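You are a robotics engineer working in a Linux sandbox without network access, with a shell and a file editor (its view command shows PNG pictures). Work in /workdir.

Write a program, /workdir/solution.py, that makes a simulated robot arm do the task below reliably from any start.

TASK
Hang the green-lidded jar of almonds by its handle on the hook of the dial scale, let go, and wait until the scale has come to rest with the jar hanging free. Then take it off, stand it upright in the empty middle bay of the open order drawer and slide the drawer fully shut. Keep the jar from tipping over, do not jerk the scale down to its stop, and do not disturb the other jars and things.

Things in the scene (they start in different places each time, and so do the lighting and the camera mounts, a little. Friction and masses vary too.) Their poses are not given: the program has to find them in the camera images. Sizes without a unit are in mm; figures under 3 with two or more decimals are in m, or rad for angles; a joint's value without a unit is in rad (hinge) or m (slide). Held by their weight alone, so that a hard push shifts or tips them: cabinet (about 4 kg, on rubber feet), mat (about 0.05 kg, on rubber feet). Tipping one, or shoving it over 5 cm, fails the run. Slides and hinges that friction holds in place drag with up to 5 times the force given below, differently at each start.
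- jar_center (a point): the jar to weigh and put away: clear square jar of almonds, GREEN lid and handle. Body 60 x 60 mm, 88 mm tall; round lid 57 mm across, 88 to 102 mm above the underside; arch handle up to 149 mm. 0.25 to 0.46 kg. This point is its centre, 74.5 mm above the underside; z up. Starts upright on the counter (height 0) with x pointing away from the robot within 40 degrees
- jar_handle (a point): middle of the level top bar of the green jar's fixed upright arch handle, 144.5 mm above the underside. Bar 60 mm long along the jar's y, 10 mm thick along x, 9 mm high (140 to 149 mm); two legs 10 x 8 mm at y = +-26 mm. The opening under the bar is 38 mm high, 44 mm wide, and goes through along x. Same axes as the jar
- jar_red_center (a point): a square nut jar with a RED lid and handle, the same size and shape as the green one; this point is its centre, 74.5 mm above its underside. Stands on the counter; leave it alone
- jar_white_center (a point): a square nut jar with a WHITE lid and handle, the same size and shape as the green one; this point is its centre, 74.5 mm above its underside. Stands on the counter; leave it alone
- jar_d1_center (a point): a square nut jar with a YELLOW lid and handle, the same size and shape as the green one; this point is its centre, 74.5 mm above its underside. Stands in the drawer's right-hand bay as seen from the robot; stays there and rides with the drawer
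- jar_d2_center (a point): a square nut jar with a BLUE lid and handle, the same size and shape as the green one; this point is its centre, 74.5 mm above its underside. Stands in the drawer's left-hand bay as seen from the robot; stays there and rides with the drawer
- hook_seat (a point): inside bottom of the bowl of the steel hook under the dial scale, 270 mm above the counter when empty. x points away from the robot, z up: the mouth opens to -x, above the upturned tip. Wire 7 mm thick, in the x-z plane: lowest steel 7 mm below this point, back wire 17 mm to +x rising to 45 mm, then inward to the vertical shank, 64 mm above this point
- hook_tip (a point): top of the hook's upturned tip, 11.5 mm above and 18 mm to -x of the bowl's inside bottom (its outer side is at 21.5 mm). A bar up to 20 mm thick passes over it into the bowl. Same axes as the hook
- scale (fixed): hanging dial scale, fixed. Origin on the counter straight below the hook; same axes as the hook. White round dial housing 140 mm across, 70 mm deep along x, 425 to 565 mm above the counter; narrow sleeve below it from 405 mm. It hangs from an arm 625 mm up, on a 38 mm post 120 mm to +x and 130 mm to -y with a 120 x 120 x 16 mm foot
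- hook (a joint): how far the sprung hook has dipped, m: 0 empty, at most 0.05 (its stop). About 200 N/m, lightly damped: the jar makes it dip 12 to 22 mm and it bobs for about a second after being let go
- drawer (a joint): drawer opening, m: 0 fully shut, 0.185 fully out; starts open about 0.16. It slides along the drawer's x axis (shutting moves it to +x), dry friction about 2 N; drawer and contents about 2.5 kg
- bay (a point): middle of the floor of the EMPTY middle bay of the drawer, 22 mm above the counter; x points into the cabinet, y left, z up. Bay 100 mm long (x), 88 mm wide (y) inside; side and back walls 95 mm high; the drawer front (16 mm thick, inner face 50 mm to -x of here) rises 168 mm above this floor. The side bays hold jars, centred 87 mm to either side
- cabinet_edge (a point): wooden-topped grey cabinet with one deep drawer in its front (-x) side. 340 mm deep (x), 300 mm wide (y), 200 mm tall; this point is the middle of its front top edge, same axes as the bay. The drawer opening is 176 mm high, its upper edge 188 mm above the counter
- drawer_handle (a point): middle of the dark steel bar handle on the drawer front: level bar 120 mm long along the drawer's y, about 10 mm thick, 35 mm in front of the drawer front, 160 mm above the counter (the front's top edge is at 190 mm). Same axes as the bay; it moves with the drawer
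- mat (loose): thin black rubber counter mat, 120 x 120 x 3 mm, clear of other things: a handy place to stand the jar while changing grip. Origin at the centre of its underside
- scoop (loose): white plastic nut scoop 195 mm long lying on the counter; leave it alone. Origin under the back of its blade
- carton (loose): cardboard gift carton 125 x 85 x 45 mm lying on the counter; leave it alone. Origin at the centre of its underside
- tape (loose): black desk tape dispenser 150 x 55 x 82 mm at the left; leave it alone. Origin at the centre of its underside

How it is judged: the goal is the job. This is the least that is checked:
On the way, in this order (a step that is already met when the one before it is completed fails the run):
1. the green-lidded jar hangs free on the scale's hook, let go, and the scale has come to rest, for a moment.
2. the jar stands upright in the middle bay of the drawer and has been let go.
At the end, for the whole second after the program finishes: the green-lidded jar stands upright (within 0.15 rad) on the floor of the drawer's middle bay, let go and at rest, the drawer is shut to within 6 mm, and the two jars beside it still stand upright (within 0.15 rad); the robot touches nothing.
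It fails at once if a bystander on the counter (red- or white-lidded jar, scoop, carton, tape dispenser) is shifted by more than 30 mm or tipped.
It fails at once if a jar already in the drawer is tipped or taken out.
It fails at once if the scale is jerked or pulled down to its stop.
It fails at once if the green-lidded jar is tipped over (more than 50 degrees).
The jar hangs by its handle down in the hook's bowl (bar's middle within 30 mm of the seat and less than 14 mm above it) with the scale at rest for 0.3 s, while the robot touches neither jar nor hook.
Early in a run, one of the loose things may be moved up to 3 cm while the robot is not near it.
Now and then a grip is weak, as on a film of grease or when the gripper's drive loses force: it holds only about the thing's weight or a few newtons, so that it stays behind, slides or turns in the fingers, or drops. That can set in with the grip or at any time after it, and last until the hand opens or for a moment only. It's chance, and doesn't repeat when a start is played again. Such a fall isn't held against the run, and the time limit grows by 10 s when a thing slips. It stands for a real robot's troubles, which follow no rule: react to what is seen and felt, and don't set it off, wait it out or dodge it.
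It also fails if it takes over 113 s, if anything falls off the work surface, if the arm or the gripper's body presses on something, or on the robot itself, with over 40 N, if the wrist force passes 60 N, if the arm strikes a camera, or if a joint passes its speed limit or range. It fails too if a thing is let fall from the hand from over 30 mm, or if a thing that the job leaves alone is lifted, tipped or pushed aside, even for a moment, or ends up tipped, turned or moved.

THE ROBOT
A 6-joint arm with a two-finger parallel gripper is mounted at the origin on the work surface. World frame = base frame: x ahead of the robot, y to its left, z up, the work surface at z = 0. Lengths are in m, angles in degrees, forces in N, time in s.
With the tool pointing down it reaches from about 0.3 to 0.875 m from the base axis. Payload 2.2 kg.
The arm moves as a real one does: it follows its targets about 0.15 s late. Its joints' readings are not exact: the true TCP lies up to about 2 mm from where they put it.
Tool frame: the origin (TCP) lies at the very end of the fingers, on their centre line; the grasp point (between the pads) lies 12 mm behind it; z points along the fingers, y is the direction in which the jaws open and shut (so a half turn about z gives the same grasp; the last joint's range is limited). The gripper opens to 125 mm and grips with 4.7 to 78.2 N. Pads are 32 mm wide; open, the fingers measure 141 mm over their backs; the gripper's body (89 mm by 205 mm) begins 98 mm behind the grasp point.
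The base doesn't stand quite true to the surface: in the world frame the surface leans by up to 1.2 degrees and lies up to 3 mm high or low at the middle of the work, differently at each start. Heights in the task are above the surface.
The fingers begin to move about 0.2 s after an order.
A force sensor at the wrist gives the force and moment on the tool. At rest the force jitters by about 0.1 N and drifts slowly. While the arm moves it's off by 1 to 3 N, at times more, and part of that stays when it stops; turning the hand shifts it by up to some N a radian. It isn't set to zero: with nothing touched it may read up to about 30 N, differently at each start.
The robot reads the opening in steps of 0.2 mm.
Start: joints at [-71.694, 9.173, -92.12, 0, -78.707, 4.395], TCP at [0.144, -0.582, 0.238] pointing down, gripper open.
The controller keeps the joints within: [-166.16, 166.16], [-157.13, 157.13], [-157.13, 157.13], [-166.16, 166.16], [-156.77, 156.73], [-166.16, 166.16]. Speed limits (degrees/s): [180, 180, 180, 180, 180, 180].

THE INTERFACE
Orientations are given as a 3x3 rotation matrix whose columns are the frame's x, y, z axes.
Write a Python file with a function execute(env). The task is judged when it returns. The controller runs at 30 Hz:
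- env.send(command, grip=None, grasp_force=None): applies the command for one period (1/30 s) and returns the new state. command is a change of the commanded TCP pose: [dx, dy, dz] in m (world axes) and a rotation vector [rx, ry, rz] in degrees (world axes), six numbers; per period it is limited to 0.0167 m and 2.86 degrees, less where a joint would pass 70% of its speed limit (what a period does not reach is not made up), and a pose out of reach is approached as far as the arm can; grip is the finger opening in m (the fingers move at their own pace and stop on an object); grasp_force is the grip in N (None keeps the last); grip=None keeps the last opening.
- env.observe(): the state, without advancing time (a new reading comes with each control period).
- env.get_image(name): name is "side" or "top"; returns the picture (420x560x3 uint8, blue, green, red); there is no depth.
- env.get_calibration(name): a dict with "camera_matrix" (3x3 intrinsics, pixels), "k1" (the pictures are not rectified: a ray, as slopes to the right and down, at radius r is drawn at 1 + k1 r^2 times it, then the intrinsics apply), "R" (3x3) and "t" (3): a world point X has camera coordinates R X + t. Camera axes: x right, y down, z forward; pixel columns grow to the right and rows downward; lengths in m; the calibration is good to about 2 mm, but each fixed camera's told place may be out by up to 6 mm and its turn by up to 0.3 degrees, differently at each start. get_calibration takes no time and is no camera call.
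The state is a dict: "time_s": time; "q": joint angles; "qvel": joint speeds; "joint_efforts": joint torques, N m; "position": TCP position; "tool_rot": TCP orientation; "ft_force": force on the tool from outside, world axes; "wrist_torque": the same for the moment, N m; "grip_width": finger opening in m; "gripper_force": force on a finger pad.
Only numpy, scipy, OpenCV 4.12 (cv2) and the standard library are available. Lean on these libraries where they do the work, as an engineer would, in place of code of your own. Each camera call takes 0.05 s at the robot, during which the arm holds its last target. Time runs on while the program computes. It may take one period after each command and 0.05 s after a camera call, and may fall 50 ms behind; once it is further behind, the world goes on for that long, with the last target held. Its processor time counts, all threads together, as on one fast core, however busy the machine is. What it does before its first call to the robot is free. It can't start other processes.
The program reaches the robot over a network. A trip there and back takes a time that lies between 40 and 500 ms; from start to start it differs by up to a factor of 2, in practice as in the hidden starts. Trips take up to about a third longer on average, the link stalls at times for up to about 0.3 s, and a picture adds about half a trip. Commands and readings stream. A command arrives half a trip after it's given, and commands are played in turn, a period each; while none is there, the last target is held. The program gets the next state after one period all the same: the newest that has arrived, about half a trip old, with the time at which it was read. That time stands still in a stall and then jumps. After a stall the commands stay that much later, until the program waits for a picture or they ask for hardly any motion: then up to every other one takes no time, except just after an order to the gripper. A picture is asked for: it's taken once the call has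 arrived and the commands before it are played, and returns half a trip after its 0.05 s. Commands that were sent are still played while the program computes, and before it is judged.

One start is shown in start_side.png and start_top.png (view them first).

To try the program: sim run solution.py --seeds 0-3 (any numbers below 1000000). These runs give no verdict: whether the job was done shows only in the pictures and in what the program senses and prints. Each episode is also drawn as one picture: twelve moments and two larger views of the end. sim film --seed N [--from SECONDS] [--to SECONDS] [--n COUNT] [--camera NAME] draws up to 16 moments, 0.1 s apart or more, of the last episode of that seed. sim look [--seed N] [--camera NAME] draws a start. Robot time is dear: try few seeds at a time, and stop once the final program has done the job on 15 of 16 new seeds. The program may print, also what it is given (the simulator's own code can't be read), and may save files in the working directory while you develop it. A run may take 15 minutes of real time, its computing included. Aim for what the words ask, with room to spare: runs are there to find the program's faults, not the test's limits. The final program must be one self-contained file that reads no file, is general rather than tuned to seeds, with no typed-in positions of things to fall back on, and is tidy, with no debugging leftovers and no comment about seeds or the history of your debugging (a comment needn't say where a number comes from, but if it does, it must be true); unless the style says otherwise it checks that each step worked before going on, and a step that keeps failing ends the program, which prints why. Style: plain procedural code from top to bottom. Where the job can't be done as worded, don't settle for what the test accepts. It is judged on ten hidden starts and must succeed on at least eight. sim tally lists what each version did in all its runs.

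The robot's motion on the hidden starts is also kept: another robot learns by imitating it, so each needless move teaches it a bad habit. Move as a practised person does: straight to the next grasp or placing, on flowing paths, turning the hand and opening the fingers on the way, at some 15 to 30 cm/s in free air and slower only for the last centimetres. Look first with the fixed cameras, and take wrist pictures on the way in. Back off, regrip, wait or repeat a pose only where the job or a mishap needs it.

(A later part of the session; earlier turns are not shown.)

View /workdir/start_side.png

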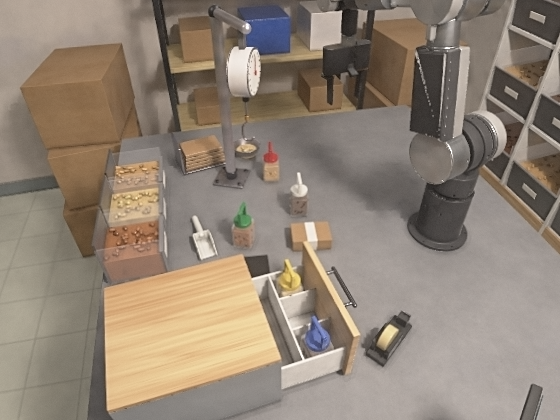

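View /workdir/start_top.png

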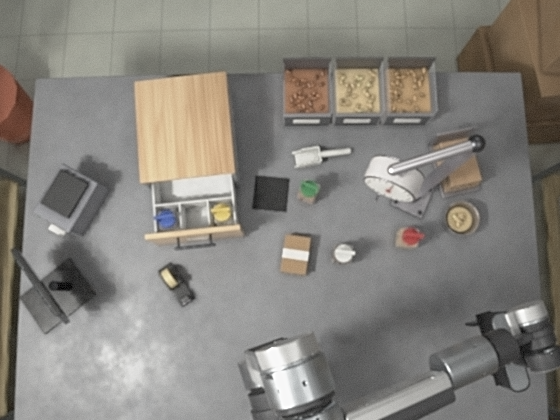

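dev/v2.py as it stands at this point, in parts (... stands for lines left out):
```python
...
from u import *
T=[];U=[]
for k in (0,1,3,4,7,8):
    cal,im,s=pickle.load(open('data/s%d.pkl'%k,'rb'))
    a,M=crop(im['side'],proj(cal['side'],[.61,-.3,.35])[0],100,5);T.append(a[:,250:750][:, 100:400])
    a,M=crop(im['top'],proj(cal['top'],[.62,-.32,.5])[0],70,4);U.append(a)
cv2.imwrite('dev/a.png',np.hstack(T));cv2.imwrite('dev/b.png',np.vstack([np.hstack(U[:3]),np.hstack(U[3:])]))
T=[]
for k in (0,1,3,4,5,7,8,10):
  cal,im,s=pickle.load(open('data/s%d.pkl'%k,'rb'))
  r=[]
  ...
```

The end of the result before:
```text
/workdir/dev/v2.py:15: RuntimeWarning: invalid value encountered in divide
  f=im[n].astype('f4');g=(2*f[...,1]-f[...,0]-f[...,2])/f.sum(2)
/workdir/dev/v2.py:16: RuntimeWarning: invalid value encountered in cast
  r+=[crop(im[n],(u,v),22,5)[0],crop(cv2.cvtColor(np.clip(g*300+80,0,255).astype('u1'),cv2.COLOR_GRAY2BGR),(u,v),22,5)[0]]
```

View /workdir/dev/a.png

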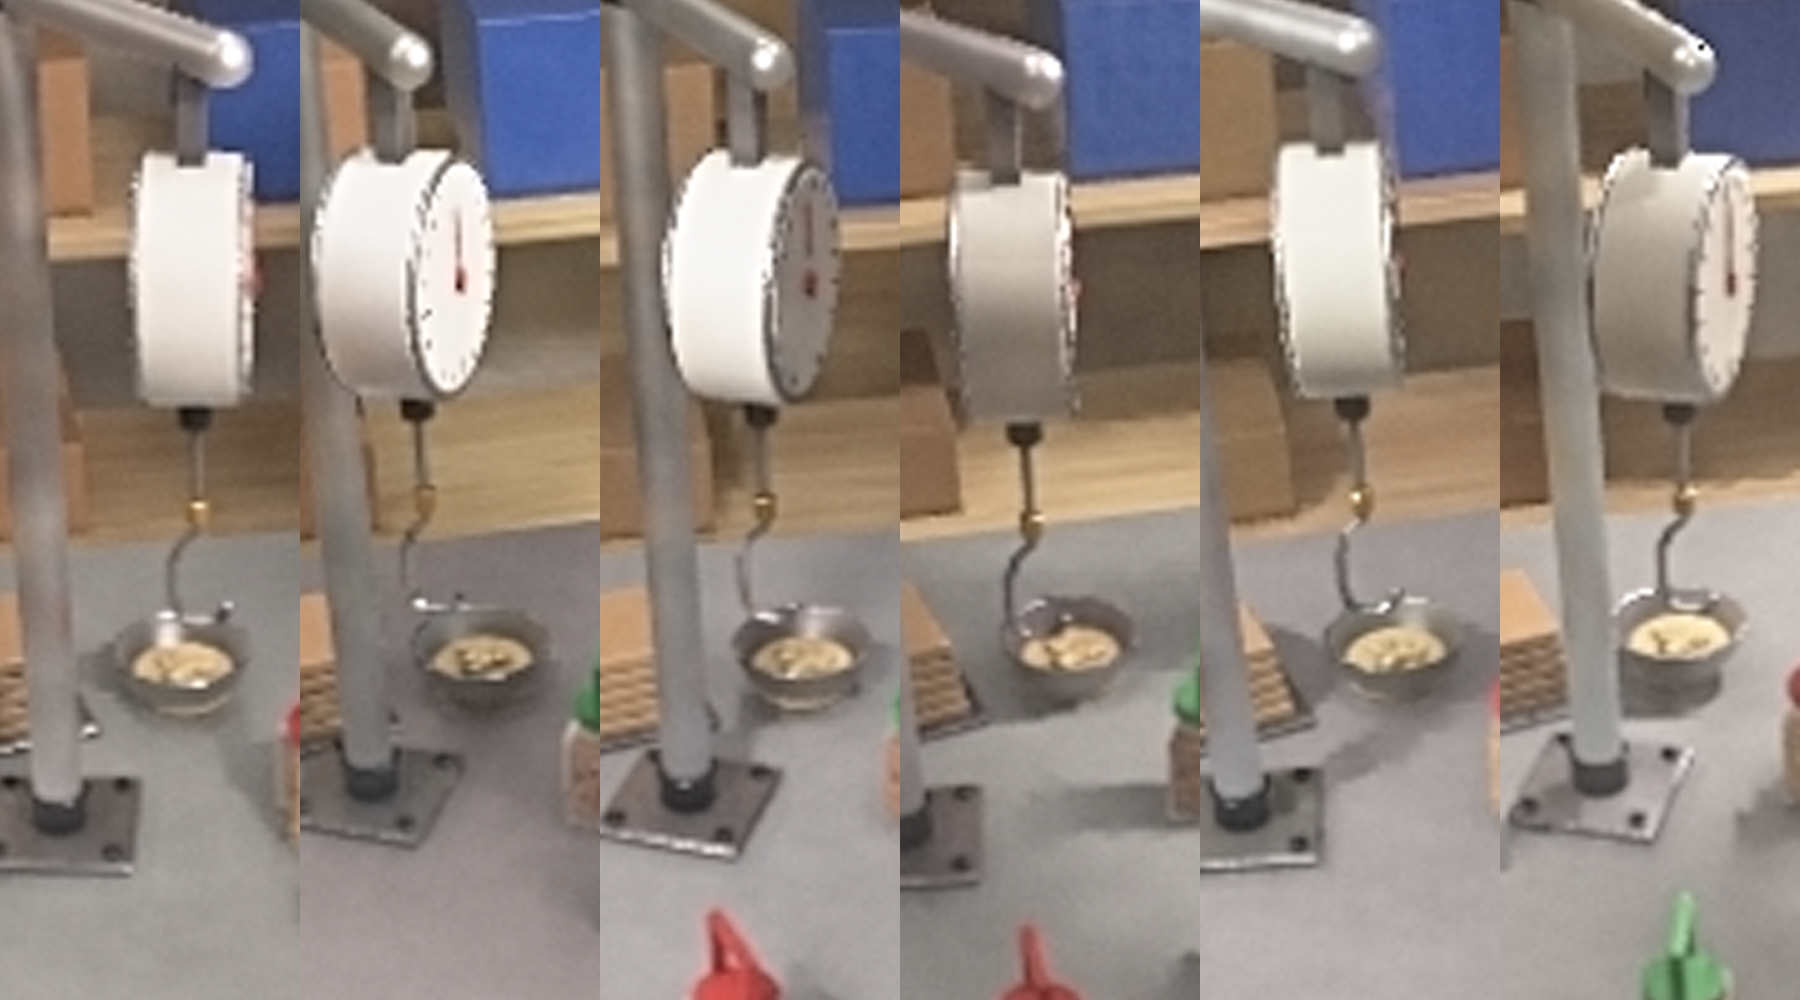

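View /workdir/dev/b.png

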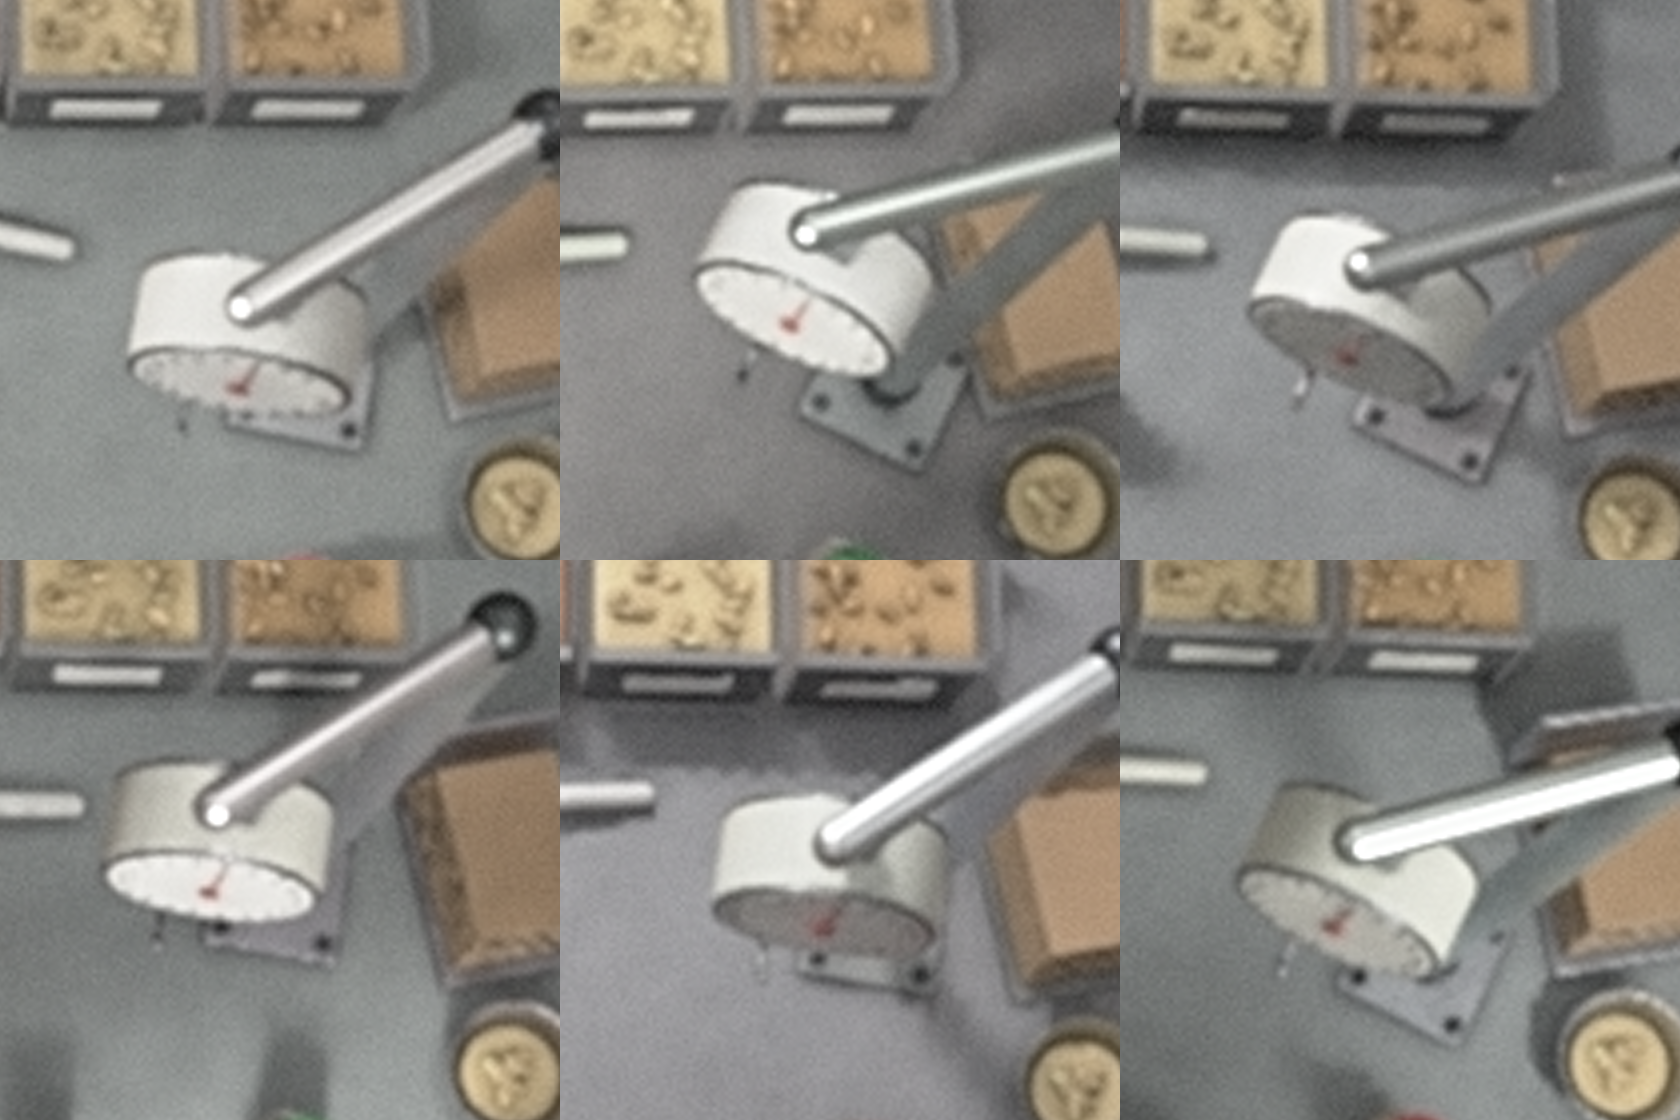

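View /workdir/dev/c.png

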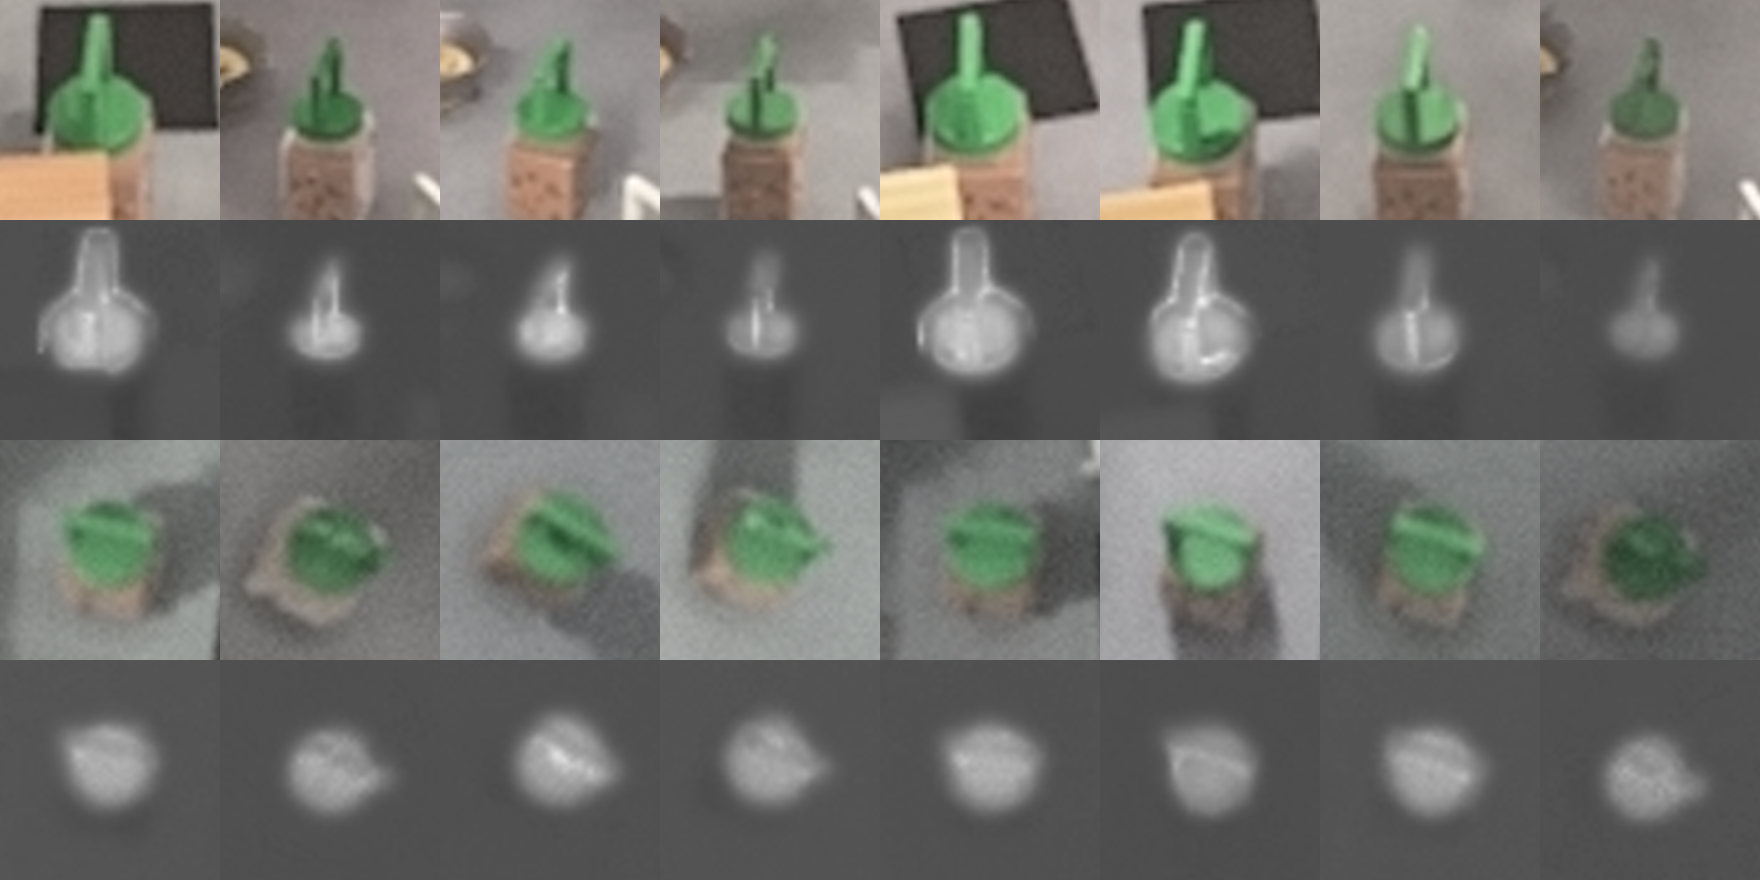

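```bash
cd /workdir; cat > dev/vision.py <<'E'
import itertools

import cv2
import numpy as np
from scipy.spatial import ConvexHull
from scipy.spatial.transform import Rotation

cv2.setNumThreads(1)

CAMERAS = ("side", "top")
MM = 1e-3
DEG = np.pi / 180


class Failure(Exception):
    """A step that cannot be completed; the message says why."""


# ---------------------------------------------------------------- frames

def frame(position=(0, 0, 0), turn=(0, 0, 0)):
    """4x4 pose from a position and a rotation vector (rad)."""
    pose = np.eye(4)
    pose[:3, :3] = cv2.Rodrigues(np.array(turn, float))[0]
    pose[:3, 3] = position
    return pose


def flat_frame(x, y, yaw):
    return frame((x, y, 0), (0, 0, yaw))


def offset(x=0, y=0, z=0):
    """Pure translation, given in mm."""
    return frame(np.array([x, y, z]) * MM)


def apply(pose, points):
    return points @ pose[:3, :3].T + pose[:3, 3]


def between(a, b):
    """Pose b as seen from pose a."""
    return np.linalg.solve(a, b)


def heading(pose):
    return np.arctan2(pose[1, 0], pose[0, 0])


def lean(pose):
    return np.arccos(np.clip(pose[2, 2], -1, 1))


def tool_pose(state):
    pose = np.eye(4)
    pose[:3, :3], pose[:3, 3] = state["tool_rot"], state["position"]
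    return pose


# ---------------------------------------------------------------- shapes (mm)

def box(x, y, z):
    return np.array(list(itertools.product(x, y, z)), float)


def cylinder(a, b, radius, sides=16):
    axis = np.subtract(b, a)
    across = np.linalg.svd(axis[None])[2][1:]
    angle = np.arange(sides) * 2 * np.pi / sides
    ring = radius * np.c_[np.cos(angle), np.sin(angle)] @ across
    return np.vstack([ring + a, ring + b])


def ball(centre, radius, count=60):
    z = np.linspace(-1, 1, count)
    angle = np.arange(count) * np.pi * (3 - np.sqrt(5))
    ring = np.sqrt(1 - z * z)
    return centre + radius * np.c_[ring * np.cos(angle), ring * np.sin(angle), z]


def model(solids, spacing, floor=-np.inf):
    """Convex solids with sample points along their edges, none lower than floor.

    Each sample carries its edge's direction and the normals of the two faces that meet there.
    """
    hulls = [ConvexHull(np.asarray(solid) * MM) for solid in solids]
    samples = []
    for number, hull in enumerate(hulls):
        normals = hull.equations[:, :3]
        for face, others in enumerate(hull.neighbors):
            for corner, other in enumerate(others):
                if other < face or normals[face] @ normals[other] > 0.9999:
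                    continue
                a, b = hull.points[np.delete(hull.simplices[face], corner)]
                length = np.linalg.norm(b - a)
                count = max(1, round(length / (spacing * MM)))
                samples += [[*(a + (b - a) * (i + 0.5) / count), *((b - a) / length),
                             *normals[face], *normals[other], number] for i in range(count)]
    samples = np.array(samples)
    planes = [np.unique(hull.equations.round(7), axis=0) for hull in hulls]
    return {"samples": samples[samples[:, 2] > floor * MM],
            "corners": [hull.points[hull.vertices] for hull in hulls],
            "planes": np.vstack(planes),
            "first_plane": np.cumsum([0] + [len(p) for p in planes[:-1]])}


def hand_body(half=(25, 100), z=(-112, -208), r=20):
    return np.vstack([cylinder((x, y, z[0]), (x, y, z[1]), r)
                      for x in (r-half[0], half[0]-r) for y in (r-half[1], half[1]-r)])


def finger(side, w=16, t0=6, t1=11, tip=0, inner=0):
    return np.vstack([box((-w, w), (inner*side, t0 * side), (tip,)), box((-w, w), (inner*side, t1 * side), (-112,))])


POST = np.array([120, -130, 0])
MODELS = {
    "scale": model([cylinder((-35, 0, 495), (35, 0, 495), 70, 40),
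                    cylinder((0, 0, 405), (0, 0, 425), 10),
                    cylinder((0, 0, 625), POST + (0, 0, 625), 15),
                    ball(POST + (0, 0, 625), 24),
                    cylinder(POST + (0, 0, 40), POST + (0, 0, 610), 19),
                    POST + box((-60, 60), (-60, 60), (0, 16))], 12, floor=8),
    "cabinet": model([box((0, 340), (-150, 150), (0, 200))], 14, floor=100),
    "drawer": model([box((-66, -50), (-150, 150), (-12, 168)),
                     cylinder((-101, -60, 138), (-101, 60, 138), 5, 12)], 12, floor=100),
    "jar": model([cylinder((0, 0, 88), (0, 0, 102), 28.5, 24),
                  box((-5, 5), (-30, 30), (140, 149)),
                  box((-5, 5), (-30, -22), (102, 140)),
                  box((-5, 5), (22, 30), (102, 140))], 6),
    "hand": model([hand_body()], 10),
    "finger+": model([finger(1)], 7),
    "finger-": model([finger(-1)], 7),
}
HAND_PARTS = ("hand", "finger+", "finger-")
NEEDLE_HUB = np.array([-38, 0, 495]) * MM
BAY_FLOOR, BAY_DEPTH = 22, 50


# ---------------------------------------------------------------- the scene estimate

# One vector holds all that is estimated, with these standard deviations to begin with.
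# A camera's entries are its error in place, turn and focal length; "hand" is the error of the
# joint readings; "jar" is the jar's departure from the pose where it is expected.
CAMERA_SPREAD = [3.5 * MM] * 3 + [0.18 * DEG] * 3 + [0.002]
SPREAD = {"side": CAMERA_SPREAD, "top": CAMERA_SPREAD,
          "counter": [2 * MM, 0.6 * DEG, 0.6 * DEG],
          "scale": [0.02, 0.02, 0.1], "cabinet": [0.02, 0.02, 0.1], "drawer": [0.02],
          "hand": [1 * MM] * 3, "jar": [0.02] * 6}
ENDS = np.cumsum([len(spread) for spread in SPREAD.values()])
PART = {name: slice(end - len(SPREAD[name]), end) for name, end in zip(SPREAD, ENDS)}
WORK_CENTRE = np.array([0.55, 0, 0])
BAR = offset(z=140)

STANDING = [15 * MM, 15 * MM, 0.7 * MM, 0.2 * DEG, 0.2 * DEG, 15 * DEG]


def new_scene(env):
    return {"x": np.zeros(ENDS[-1]), "cov": np.diag(np.concatenate(list(SPREAD.values())) ** 2),
            "calibration": {name: env.get_calibration(name) for name in CAMERAS},
            "tool": np.eye(4), "width": 0.0, "jar_on": "counter", "jar_pose": np.eye(4)}


def forget(scene, name, value, spread):
    """Restart one part of the estimate from a fresh guess."""
    part = PART[name]
    scene["x"][part] = value
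    scene["cov"][part, :] = scene["cov"][:, part] = 0
    scene["cov"][part, part] = np.diag(np.square(spread))


def expect_jar(scene, support, pose, spread):
    scene["jar_on"], scene["jar_pose"] = support, pose
    forget(scene, "jar", 0, spread)


def poses(scene, x=None):
    """World pose of every body."""
    x = scene["x"] if x is None else x
    height, roll, pitch = x[PART["counter"]]
    counter = frame(WORK_CENTRE + (0, 0, height), (roll, pitch, 0)) @ frame(-WORK_CENTRE)
    cabinet = counter @ flat_frame(*x[PART["cabinet"]])
    hand = frame(x[PART["hand"]]) @ scene["tool"]
    found = {"counter": counter, "cabinet": cabinet, "hand": hand,
             "scale": counter @ flat_frame(*x[PART["scale"]]),
             "drawer": cabinet @ offset(x=-BAY_DEPTH - x[PART["drawer"]][0] / MM, z=BAY_FLOOR),
             "finger+": hand @ frame((0, scene["width"] / 2, 0)),
             "finger-": hand @ frame((0, -scene["width"] / 2, 0))}
    jar = x[PART["jar"]]
    found["jar"] = found[scene["jar_on"]] @ scene["jar_pose"] @ BAR @ frame(jar[:3], jar[3:]) @ offset(z=-140)
    return found


def camera(scene, name, x=None):
    """A camera's calibration with the estimated errors taken out."""
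    error = (scene["x"] if x is None else x)[PART[name]]
    told = scene["calibration"][name]
    matrix = np.array(told["camera_matrix"], float)
    matrix[[0, 1], [0, 1]] *= 1 + error[6]
    rotation = np.array(told["R"])
    return {"R": cv2.Rodrigues(error[3:6])[0] @ rotation, "eye": error[:3] - rotation.T @ told["t"],
            "K": matrix, "k1": told["k1"]}


def project(cam, points):
    local = (points - cam["eye"]) @ cam["R"].T
    slope = local[:, :2] / local[:, 2:]
    slope *= 1 + cam["k1"] * np.sum(slope ** 2, axis=1, keepdims=True)
    return slope * np.diag(cam["K"])[:2] + cam["K"][:2, 2]


def point_at_height(cam, pixel, z):
    slope = cv2.undistortPoints(np.array([[pixel]], float), cam["K"], np.array([cam["k1"], 0, 0, 0]))
    ray = cam["R"].T @ np.append(slope, 1)
    return cam["eye"] + ray * (z - cam["eye"][2]) / ray[2]


# ---------------------------------------------------------------- matching models to pictures

def take_in(image):
    """The maps that the matching works on: brightness gradient and colour strengths."""
    blue, green, red = cv2.split(image.astype(np.float32))
    smooth = cv2.GaussianBlur(image.astype(np.float32), (0, 0), 0.7)
    gradient = [cv2.Sobel(smooth, -1, dx, 1 - dx, scale=1 / 8) for dx in (1, 0)]
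    return {"gradient": gradient, "grey": (blue + green + red) / 3,
            "green": green - np.maximum(0.75 * red + 0.25 * blue, 0.25 * red + 0.75 * blue),
            "red": np.minimum(red - green, red - 2 * green + blue),
            "blue": blue - np.maximum(red, green),
            "yellow": green - blue - 2 * np.abs(red - green)}


def sample(image, pixels):
    pixels = pixels.astype(np.float32)
    return cv2.remap(image, pixels[..., 0], pixels[..., 1], cv2.INTER_LINEAR)


def peaks(strength, blur, count=1):
    """Pixels and values of the highest local maxima of a blurred map."""
    smooth = cv2.GaussianBlur(strength, (0, 0), blur)
    rows, columns = np.nonzero(smooth == cv2.dilate(smooth, np.ones((15, 15))))
    best = np.argsort(-smooth[rows, columns])[:count]
    return [((columns[i], rows[i]), smooth[rows[i], columns[i]]) for i in best]


def hidden(points, eye, name, pose):
    """Which world points have the named body between them and the eye."""
    shape, inverse = MODELS[name], np.linalg.inv(pose)
    local = apply(inverse, points)
    ray = apply(inverse, eye) - local
    height = local @ shape["planes"][:, :3].T + shape["planes"][:, 3] + 0.3 * MM
    rate = ray @ shape["planes"][:, :3].T + 1e-12
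    reach = -height / rate
    enter = np.maximum.reduceat(np.where(rate < 0, reach, 0), shape["first_plane"], axis=1)
    leave = np.minimum.reduceat(np.where(rate > 0, reach, 1), shape["first_plane"], axis=1)
    return np.any(enter < leave, axis=1)


def outline(cam, name, pose, blockers=None, creases=True):
    """Visible edge samples of a body: body points, their pixels and outward normals in the picture."""
    samples = MODELS[name]["samples"]
    view = apply(np.linalg.inv(pose), cam["eye"]) - samples[:, :3]
    facing = [np.sum(view * samples[:, i:i + 3], axis=1) > 0 for i in (6, 9)]
    sharp = np.sum(samples[:, 6:9] * samples[:, 9:12], axis=1) < 0.5
    samples = samples[(facing[0] != facing[1]) | (facing[0] & sharp & creases)]
    world = apply(pose, samples[:, :3])
    pixels = project(cam, world)
    along = project(cam, world + samples[:, 3:6] @ pose[:3, :3].T * MM) - pixels
    normals = along[:, ::-1] * (1, -1) / (np.linalg.norm(along, axis=1, keepdims=True) + 1e-12)
    outward = project(cam, world + (samples[:, 6:9] + samples[:, 9:12]) @ pose[:3, :3].T * MM) - pixels
    normals *= np.where(np.sum(normals * outward, axis=1, keepdims=True) < 0, -1, 1)
    keep = np.all((pixels > 6) & (pixels < (553, 413)), axis=1)
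    for other, other_pose in (blockers or {}).items():
        keep[keep] = ~hidden(world[keep], cam["eye"], other, other_pose)
    global LAST; LAST = samples[keep]
    return samples[keep, :3], pixels[keep], normals[keep]


def contrast(maps, pixels, normals):
    """Edge strength across each normal; pixels is (samples, tries, 2)."""
    across = sum(sample(maps["gradient"][i], pixels) * normals[:, None, i, None] for i in (0, 1))
    return np.sqrt(np.mean(across ** 2, axis=2))


def best_shift(maps, pixels, normals, reach):
    """The whole-pixel shift, within reach, that lays an outline on most edges, and its score."""
    shifts = np.array(list(itertools.product(range(-reach, reach + 1), repeat=2)))
    strength = contrast(maps, pixels[:, None] + shifts, normals)
    score = np.mean(strength / (strength + 8), axis=0)
    best = np.argmax(score - 0.001 * np.sum(shifts ** 2, axis=1) / max(reach, 1))
    return shifts[best], score[best]


def match_edges(maps, pixels, normals):
    """Distance (px) from each sample to the nearest clear edge, and how far to trust it."""
    steps = np.arange(-3, 3.1, 0.5)
    strength = contrast(maps, pixels[:, None] + steps[:, None] * normals[:, None], normals)
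    before, here, after = strength[:, :-2], strength[:, 1:-1], strength[:, 2:]
    merit = here * ((here > before) & (here >= after)) * np.exp(-steps[1:-1] ** 2 / 6)
    at = np.arange(len(pixels)), merit.argmax(axis=1)
    fraction = 0.5 * (before - after)[at] / np.minimum((before - 2 * here + after)[at], -1e-6)
    trust = np.clip((merit[at] - 2.5) / 8, 0, 1)
    return steps[1:-1][at[1]] + 0.5 * np.clip(fraction, -1, 1), trust


def draw_jar(cam, pose, blockers, corner, size):
    """The green parts as the camera's blurred colour would show them, in a window."""
    fine = 4
    canvas = np.zeros((size * fine, size * fine), np.uint8)
    for name, body_pose in [("jar", pose), *blockers]:
        for corners in MODELS[name]["corners"]:
            pixels = (project(cam, apply(body_pose, corners)) - corner + 0.5) * fine - 0.5
            cv2.fillConvexPoly(canvas, cv2.convexHull((pixels * 16).astype(np.int32)),
                               255 * (name == "jar"), shift=4)
    small = cv2.resize(canvas.astype(np.float32) / 255, (size, size), interpolation=cv2.INTER_AREA)
    return cv2.GaussianBlur(small, (0, 0), COLOUR_BLUR)

COLOUR_BLUR = 1.3
def jar_window(maps, cam, pose, size=64):
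    corner = np.round(project(cam, apply(pose, np.array([[0, 0, 115 * MM]])))[0]) - size // 2
    seen = cv2.getRectSubPix(maps["green"], (size, size), tuple(corner + (size - 1) / 2))
    return corner, np.maximum(seen - max(np.median(seen), 0), 0)


def match_jar(maps, cam, bodies, reach):
    """Like match_edges, but by comparing the picture's greenness with a drawing of the jar."""
    pose = bodies["jar"]
    points, pixels, normals = outline(cam, "jar", pose, bodies, creases=False)
    corner, seen = jar_window(maps, cam, pose)
    middle = apply(pose, np.array([0, 0, 100 * MM]))
    range_of = lambda p: np.linalg.norm(p - cam["eye"])
    blockers = [(name, bodies[name]) for name in (*HAND_PARTS, "scale") if name in bodies
                and (not name.startswith("finger") or range_of(bodies[name][:3, 3]) < range_of(apply(pose, np.array([0, 0, 130 * MM]))) or name == "xx")]
    blockers = [b for b in blockers if b[0] != "scale" or cam["eye"][2] > 1.4]
    drawn = draw_jar(cam, pose, blockers, corner, len(seen))
    if len(points) < 5 or drawn.sum() < 10:
        return points[:0], pixels[:0], normals[:0], np.zeros(0), 0.0
    fit = cv2.matchTemplate(np.pad(seen, reach), drawn, cv2.TM_CCORR_NORMED)
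    _, score, _, where = cv2.minMaxLoc(fit)
    shift = np.array(where) - reach
    line = (pixels - corner)[:, None] + np.arange(-1.5, 1.6, 0.5)[:, None] * normals[:, None]
    seen = cv2.warpAffine(seen, np.c_[np.eye(2), -shift], seen.shape)
    gain = np.sum(seen * drawn) / np.sum(drawn ** 2) + 1e-6
    slope = sample(drawn, line + 0.5 * normals[:, None]) - sample(drawn, line - 0.5 * normals[:, None])
    excess = sample(seen, line) / gain - sample(drawn, line)
    steepness = np.sum(slope ** 2, axis=1)
    distance = np.clip(-np.sum(excess * slope, axis=1) / (steepness + 0.01), -2, 2)
    trust = np.clip(steepness / 0.25, 0, 1) * (gain > 8)
    return points, pixels + shift + distance[:, None] * normals, normals, trust, score * (gain > 8)


def residuals(scene, x, matches):
    bodies = poses(scene, x)
    cams = {name: camera(scene, name, x) for name in CAMERAS}
    return np.concatenate([np.sum((project(cams[view], apply(bodies[name], points)) - found) * normals, axis=1)
                           for view, name, points, found, normals, _ in matches])

EDGE_NOISE = 1.2
def refine(scene, pictures, groups, reach=5):
    """Update the estimate so that the bodies in groups fit the pictures (iterated Kalman step).

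    A group's bodies are first searched for together, within reach pixels.
    Returns how well each group was matched in each picture.
    """
    prior, prior_information = scene["x"].copy(), np.linalg.inv(scene["cov"])
    for search in (reach, 2, 0, 0, 0):
        bodies = {name: pose for name, pose in poses(scene).items() if name in MODELS}
        matches, scores = [], {}
        for view, group in itertools.product(pictures, groups):
            cam, maps = camera(scene, view), pictures[view]
            if group == ("jar",):
                *match, scores[view, "jar"] = match_jar(maps, cam, bodies, 2 * search)
                matches.append((view, "jar", *match))
                continue
            lines = {name: outline(cam, name, bodies[name], bodies) for name in group}
            lines = {name: line for name, line in lines.items() if len(line[0]) > 3}
            scores[view, group[0]] = 0.0
            if not lines:
                continue
            _, pixels, normals = map(np.vstack, zip(*lines.values()))
            shift, scores[view, group[0]] = best_shift(maps, pixels, normals, search)
            for name, (points, pixels, normals) in lines.items():
                distance, trust = match_edges(maps, pixels + shift, normals)
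                matches.append((view, name, points, pixels + shift + distance[:, None] * normals, normals, trust))
        x = scene["x"]
        error = residuals(scene, x, matches)
        jacobian = np.column_stack([residuals(scene, x + step, matches) - error
                                    for step in 1e-5 * np.eye(len(x))]) / 1e-5
        trust = np.concatenate([match[-1] for match in matches]) / EDGE_NOISE ** 2
        change, weight = np.zeros_like(x), trust
        for _ in range(6):
            information = prior_information + jacobian.T @ (weight[:, None] * jacobian)
            change = np.linalg.solve(information, prior_information @ (prior - x) - jacobian.T @ (weight * error))
            weight = trust / (1 + ((error + jacobian @ change) / 0.7) ** 2)
        scene["x"] = x + change
    scene["cov"] = np.linalg.inv(information)
    scene["dbg"] = matches
    return scores


# ---------------------------------------------------------------- finding things

def guess_scale(scene, pictures):
    """Try each small red spot as the hub of the dial's needle, at every heading."""
    cam, maps = camera(scene, "top"), pictures["top"]
    spots = cv2.morphologyEx(cv2.GaussianBlur(maps["red"], (0, 0), 1), cv2.MORPH_TOPHAT, np.ones((9, 9)))
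    tries = []
    for pixel, _ in peaks(spots, 1, 6):
        hub = point_at_height(cam, pixel, NEEDLE_HUB[2])
        for yaw in np.arctan2(hub[1], hub[0]) + np.arange(-48, 49, 4) * DEG:
            x, y, _ = hub - apply(flat_frame(0, 0, yaw), NEEDLE_HUB)
            _, pixels, normals = outline(cam, "scale", flat_frame(x, y, yaw))
            if len(pixels) > 50:
                tries.append((best_shift(maps, pixels[::2], normals[::2], 2)[1], x, y, yaw))
    if not tries:
        raise Failure("the scale is not to be seen")
    forget(scene, "scale", max(tries)[1:], SPREAD["scale"])


def guess_drawer(scene, pictures):
    """The blue and yellow lids give the bay; the cabinet lies behind it by the drawer's opening."""
    cam, maps = camera(scene, "top"), pictures["top"]
    blue = point_at_height(cam, peaks(maps["blue"], 4)[0][0], (BAY_FLOOR + 105) * MM)
    yellows = [point_at_height(cam, pixel, blue[2]) for pixel, _ in peaks(maps["yellow"], 4, 4)]
    yellow = next((p for p in yellows if abs(np.linalg.norm(blue - p) - 174 * MM) < 30 * MM), None)
    if yellow is None:
        raise Failure("the two jars in the drawer are not to be seen")
    bay, left = (blue + yellow) / 2, blue - yellow
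    tries = []
    for yaw in np.arctan2(-left[0], left[1]) + np.arange(-6, 6.1, 1.5) * DEG:
        for opening in np.arange(135, 186, 10):
            pose = flat_frame(bay[0], bay[1], yaw) @ offset(x=BAY_DEPTH + opening)
            _, pixels, normals = outline(cam, "cabinet", pose)
            tries.append((best_shift(maps, pixels[::2], normals[::2], 3)[1], *pose[:2, 3], yaw, opening * MM))
    best = max(tries)
    forget(scene, "cabinet", best[1:4], SPREAD["cabinet"])
    forget(scene, "drawer", best[4], SPREAD["drawer"])


def guess_standing_jar(scene, pictures):
    """Take the greenest spot as the lid of the jar on the counter and try every heading."""
    counter = poses(scene)["counter"]
    pixel, strength = peaks(pictures["top"]["green"], 4)[0]
    if strength < 10:
        raise Failure("the green jar is not to be seen")
    lid = point_at_height(camera(scene, "top"), pixel, 103 * MM)
    x, y, _ = apply(np.linalg.inv(counter), lid)
    tries = []
    for yaw in np.arctan2(y, x) + np.arange(-90, 90, 10) * DEG:
        bodies = {"jar": counter @ flat_frame(x, y, yaw)}
        tries.append((sum(match_jar(pictures[view], camera(scene, view), bodies, 8)[-1] for view in CAMERAS), yaw))
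    expect_jar(scene, "counter", flat_frame(x, y, max(tries)[1]), STANDING)
E
cat > dev/t1.py <<'E'
import sys,time;sys.path.insert(0,'dev')
from vision import *
import pickle
from u import crop
np.set_printoptions(precision=1,suppress=True,linewidth=200)
class Env:
    def __init__(s,cal): s.cal=cal
    def get_calibration(s,n): return s.cal[n]
def overlay(scene,im,view,centre,h,z,names=None):
    cam=camera(scene,view);B={k:v for k,v in poses(scene).items() if k in MODELS}
    a,M=crop(im,project(cam,np.array([centre],float))[0],h,z)
    for n in names or B:
        _,px,_=outline(cam,n,B[n],B)
        for u in px: cv2.circle(a,tuple(((M@[*u,1])*16).round().astype(int)),20,(0,0,255),-1,cv2.LINE_AA,4)
    return a
def start(k):
    cal,im,s=pickle.load(open('data/s%d.pkl'%k,'rb'))
    sc=new_scene(Env(cal));sc['tool']=tool_pose(s);sc['width']=s['grip_width']
    t=[time.process_time()];P={n:take_in(im[n]) for n in im}
    for f in (guess_scale,guess_drawer,guess_standing_jar): f(sc,P);t.append(time.process_time())
    x0=sc['x'].copy()
    r=refine(sc,P,[('scale',),('cabinet',),('drawer',),('jar',)]);t.append(time.process_time())
    return sc,im,r,np.diff(t),x0
if __name__=='__main__':
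  T=[]
  for k in range(16):
    sc,im,r,t,x0=start(k);x=sc['x'];B=poses(sc);u=np.array([1e3,1e3,1/DEG])
    print(k,'sc',x[PART['scale']]*u,(x-x0)[PART['scale']]*u,'cab',x[PART['cabinet']]*u,x[PART['drawer']]*1e3,'jar',B['jar'][:3,3]*1e3,round(heading(B['jar'])/DEG),round(np.arctan2(B['jar'][1,3],B['jar'][0,3])/DEG),'ctr',x[PART['counter']]*[1e3,57,57],np.array(list(r.values()))*100,(t*1e3).astype(int))
    print('     ',x[:7]/np.array(CAMERA_SPREAD),x[7:14]/np.array(CAMERA_SPREAD))
    if k in(0,3):
      T.append(np.hstack([overlay(sc,im[v],v,c,h,z) for v,c,h,z in[('side',B['scale'][:3,3]+[.05,0,.33],112,4),('top',B['scale'][:3,3]+[.06,-.06,.55],64,7)]]))
      T.append(np.hstack([overlay(sc,im[v],v,c,h,z) for v,c,h,z in[('side',B['drawer'][:3,3]+[.05,0,.1],112,4),('top',B['drawer'][:3,3]+[.1,0,.15],112,4)]]))
  cv2.imwrite('dev/a.png',np.vstack(T[:2]));cv2.imwrite('dev/b.png',np.vstack(T[2:]))
E
OMP_NUM_THREADS=1 OPENBLAS_NUM_THREADS=1 python3 dev/t1.py
```

View /workdir/dev/b.png

```text
0 sc [ 583.1 -295.   -11.7] [-6.9  3.8  0.1] cab [740.7 294.4  -5.7] [118.6] jar [665.6  24.5  -0.7] -16 2 ctr [-1.   1.   0.1] [53.5 29.9 72.2 96.2 42.5 34.6 63.8 98. ] [192  44  80 236]
      [ 0.5 -0.1  0.1  0.1  0.5 -0.8 -0.2] [-0.2 -0.   0.8  0.5 -0.4  0.5 -0.7]
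1 sc [ 620.6 -311.6  -28.7] [-5.4 -3.3  1.3] cab [732.5 302.4   5. ] [107.] jar [ 477.5 -423.    -0.8] -19 -42 ctr [-1.6  0.1  0.9] [51.8 35.4 72.9 97.  48.  37.4 58.4 98.5] [192  45  80 232]
      [-0.   0.7  0.4  0.7  0.3  0.  -0.4] [ 0.3 -0.5  0.9 -0.7 -1.2 -0.4 -0.8]
2 sc [ 617.4 -310.1   -7.6] [-5.6  6.3  0.4] cab [743.1 293.3  -4.8] [126.] jar [ 651.9 -102.3   -2.1] -26 -9 ctr [-1.4  0.9 -0.5] [54.3 30.  70.7 97.4 40.5 32.5 63.2 98.6] [189  45  78 234]
      [-0.2 -0.1  1.  -0.7 -0.1 -0.9 -0.5] [ 0.4 -0.   0.3  0.4 -0.3  0.5 -0.3]
3 sc [ 613.2 -291.8  -26.3] [8.3 9.9 0.2] cab [727.2 280.2   0.9] [113.4] jar [ 475.6 -428.9   -5.5] -23 -42 ctr [-0.4  0.5 -0.8] [52.7 28.4 65.2 98.5 43.4 31.1 56.7 99. ] [190  45  80 240]
      [-0.1 -1.2 -0.7  0.5  0.4  0.7  0.5] [ 0.   1.   1.1 -0.2  0.3 -0.6 -0.9]
4 sc [ 617.1 -277.3   -8.2] [-8.3 -1.3 -7.1] cab [758.8 295.1  -4.8] [124.9] jar [ 469.3 -430.7    5.9] -16 -43 ctr [-0.7 -0.7  0.9] [51.1 30.5 65.3 97.3 38.2 30.6 56.9 97.4] [181  45  79 230]
      [ 0.3  0.4  0.5 -0.2 -0.4 -0.2 -0.4] [-0.2 -0.4  0.1 -0.5  0.   0.5 -0.1]
5 sc [ 628.8 -285.3  -22.7] [-2.   7.7 -1.5] cab [751.9 307.7  -2.6] [109.9] jar [662.8  30.1   0.2] -12 3 ctr [-0.6  1.1  0. ] [55.5 34.  72.8 97.7 41.  34.  63.8 98.9] [186  45  80 233]
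      [ 0.  -0.1 -0.3 -0.4 -0.2 -0.8 -0.1] [ 0.1 -0.1  0.8 -0.1  0.1  0.6 -0.5]
6 sc [ 634.5 -290.9  -30.7] [-4.   5.5  1.7] cab [751.  286.9  -1.4] [136.4] jar [ 476.1 -438.7   -0.6] -19 -43 ctr [-0.2  0.1  0.6] [55.4 31.4 72.3 97.9 42.  30.4 56.3 98.4] [187  45  78 242]
      [ 0.2 -0.7 -0.4  0.3  0.8  0.8  0.5] [-0.   0.6  0.6 -0.6  0.1 -0.8 -0.6]
7 sc [ 607.9 -306.7   -9.5] [ 6.4  7.7 -0.8] cab [740.7 313.2  -3.1] [110.1] jar [672.8  26.9   1.9] -18 2 ctr [ 0.5  1.  -0.4] [51.9 36.3 58.6 98.5 46.5 32.7 53.6 98.2] [193  45  81 238]
      [-0.1 -0.4 -0.6 -0.1  0.2  0.2  0.3] [ 0.2  0.2  0.2 -0.2  0.1 -0.3 -0.1]
8 sc [ 590.2 -294.3  -25.7] [-6.4  1.4  0.7] cab [728.  298.4   3.1] [121.2] jar [ 631.2 -118.2   -0.4] -18 -11 ctr [ 0.  -0.1  0.6] [55.1 35.2 67.  97.1 45.8 33.6 58.  99. ] [190  44  78 236]
      [ 0.6 -0.  -0.4  0.6  0.4  0.3  0.1] [-0.3  0.   0.4 -0.2 -0.3 -0.1 -0.3]
9 sc [ 629.5 -277.2  -24.4] [-11.7   1.6  -0.9] cab [742.4 280.    3.3] [105.6] jar [673.9  28.4  -3.8] -11 2 ctr [-2.4 -0.   0.7] [51.2 30.5 70.6 96.2 46.  38.2 65.4 98.8] [198  47  84 243]
      [ 0.5 -0.1  1.  -0.7  0.4 -1.2 -0.6] [-0.1 -0.   1.1  0.3  0.3  0.8 -0.8]
10 sc [ 619.4 -285.   -28.3] [-7.7 10.5  0.7] cab [755.6 291.5  -4.2] [115.9] jar [ 469.  -430.5   -5.2] -17 -43 ctr [-1.   0.7  0.8] [50.8 30.  70.3 96.8 40.2 32.3 51.7 98.1] [186  47  66 211]
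      [ 0.3 -0.7 -0.1  0.   0.4 -0.5  0.3] [ 0.   0.5  0.9 -0.2  0.1  0.4 -0.8]
11 sc [ 596.7 -320.9  -17.3] [10.   1.7  0.2] cab [730.5 298.6  -5.3] [119.4] jar [ 631.6 -112.1    0.4] -13 -10 ctr [-0.5 -0.4 -0.1] [51.9 32.5 61.  97.9 46.8 33.2 53.9 98.1] [179  43  78 223]
      [-0.6 -0.2  0.   0.2 -1.1  0.6  0.3] [ 0.4  0.1  0.4 -1.3 -0.3 -0.  -0.3]
12 sc [ 597.5 -302.8  -21.7] [ 5.9  2.6 -1.9] cab [752.2 321.2  -3.7] [138.2] jar [ 486.6 -419.7    0.3] -18 -41 ctr [ 0.2 -0.1 -0.5] [62.9 30.3 67.6 98.1 59.3 26.2 55.9 97.6] [183  43  75 218]
      [ 0.2 -0.3 -0.9  0.7 -0.8  0.1  0.6] [-0.3  0.2  0.7 -0.3  0.2  0.7 -0.7]
13 sc [ 610.9 -288.3  -21.4] [-7.2  4.9  0.2] cab [753.5 313.1  -2.8] [106.9] jar [ 488.2 -438.3   -4.5] -4 -42 ctr [-0.7  0.6  0.8] [52.1 30.3 70.8 98.6 40.1 30.6 60.  98.9] [181  42  76 226]
      [ 0.4  0.  -0.4  0.6  1.3 -0.7  0.1] [-0.1 -0.   1.1  0.5 -0.4 -0.2 -0.9]
14 sc [ 622.9 -309.   -27.3] [ 7.2 -3.2 -0.9] cab [777.4 282.7   4.1] [145.2] jar [ 463.  -434.7   -0.1] -16 -43 ctr [-0.8 -0.1 -0.3] [54.1 35.  60.9 97.5 57.6 29.9 47.9 98.4] [167  43  76 223]
      [-0.3  0.3 -0.1  0.5 -0.1  0.8  0. ] [ 0.2 -0.1  0.8 -0.7 -0.5 -0.8 -0.7]
15 sc [ 628.9 -327.2  -23.4] [0.  8.9 0.9] cab [746.6 316.2  -5.3] [120.7] jar [656.9  30.7  -0.6] -27 3 ctr [-0.9  1.2  0.2] [55.3 31.2 66.1 97.6 58.8 27.2 49.8 97.3] [185  43  74 222]
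      [ 0.3 -0.5  0.2  0.   0.7  0.8  0.2] [-0.1  0.4  0.7 -0.4 -0.7 -0.7 -0.7]
```

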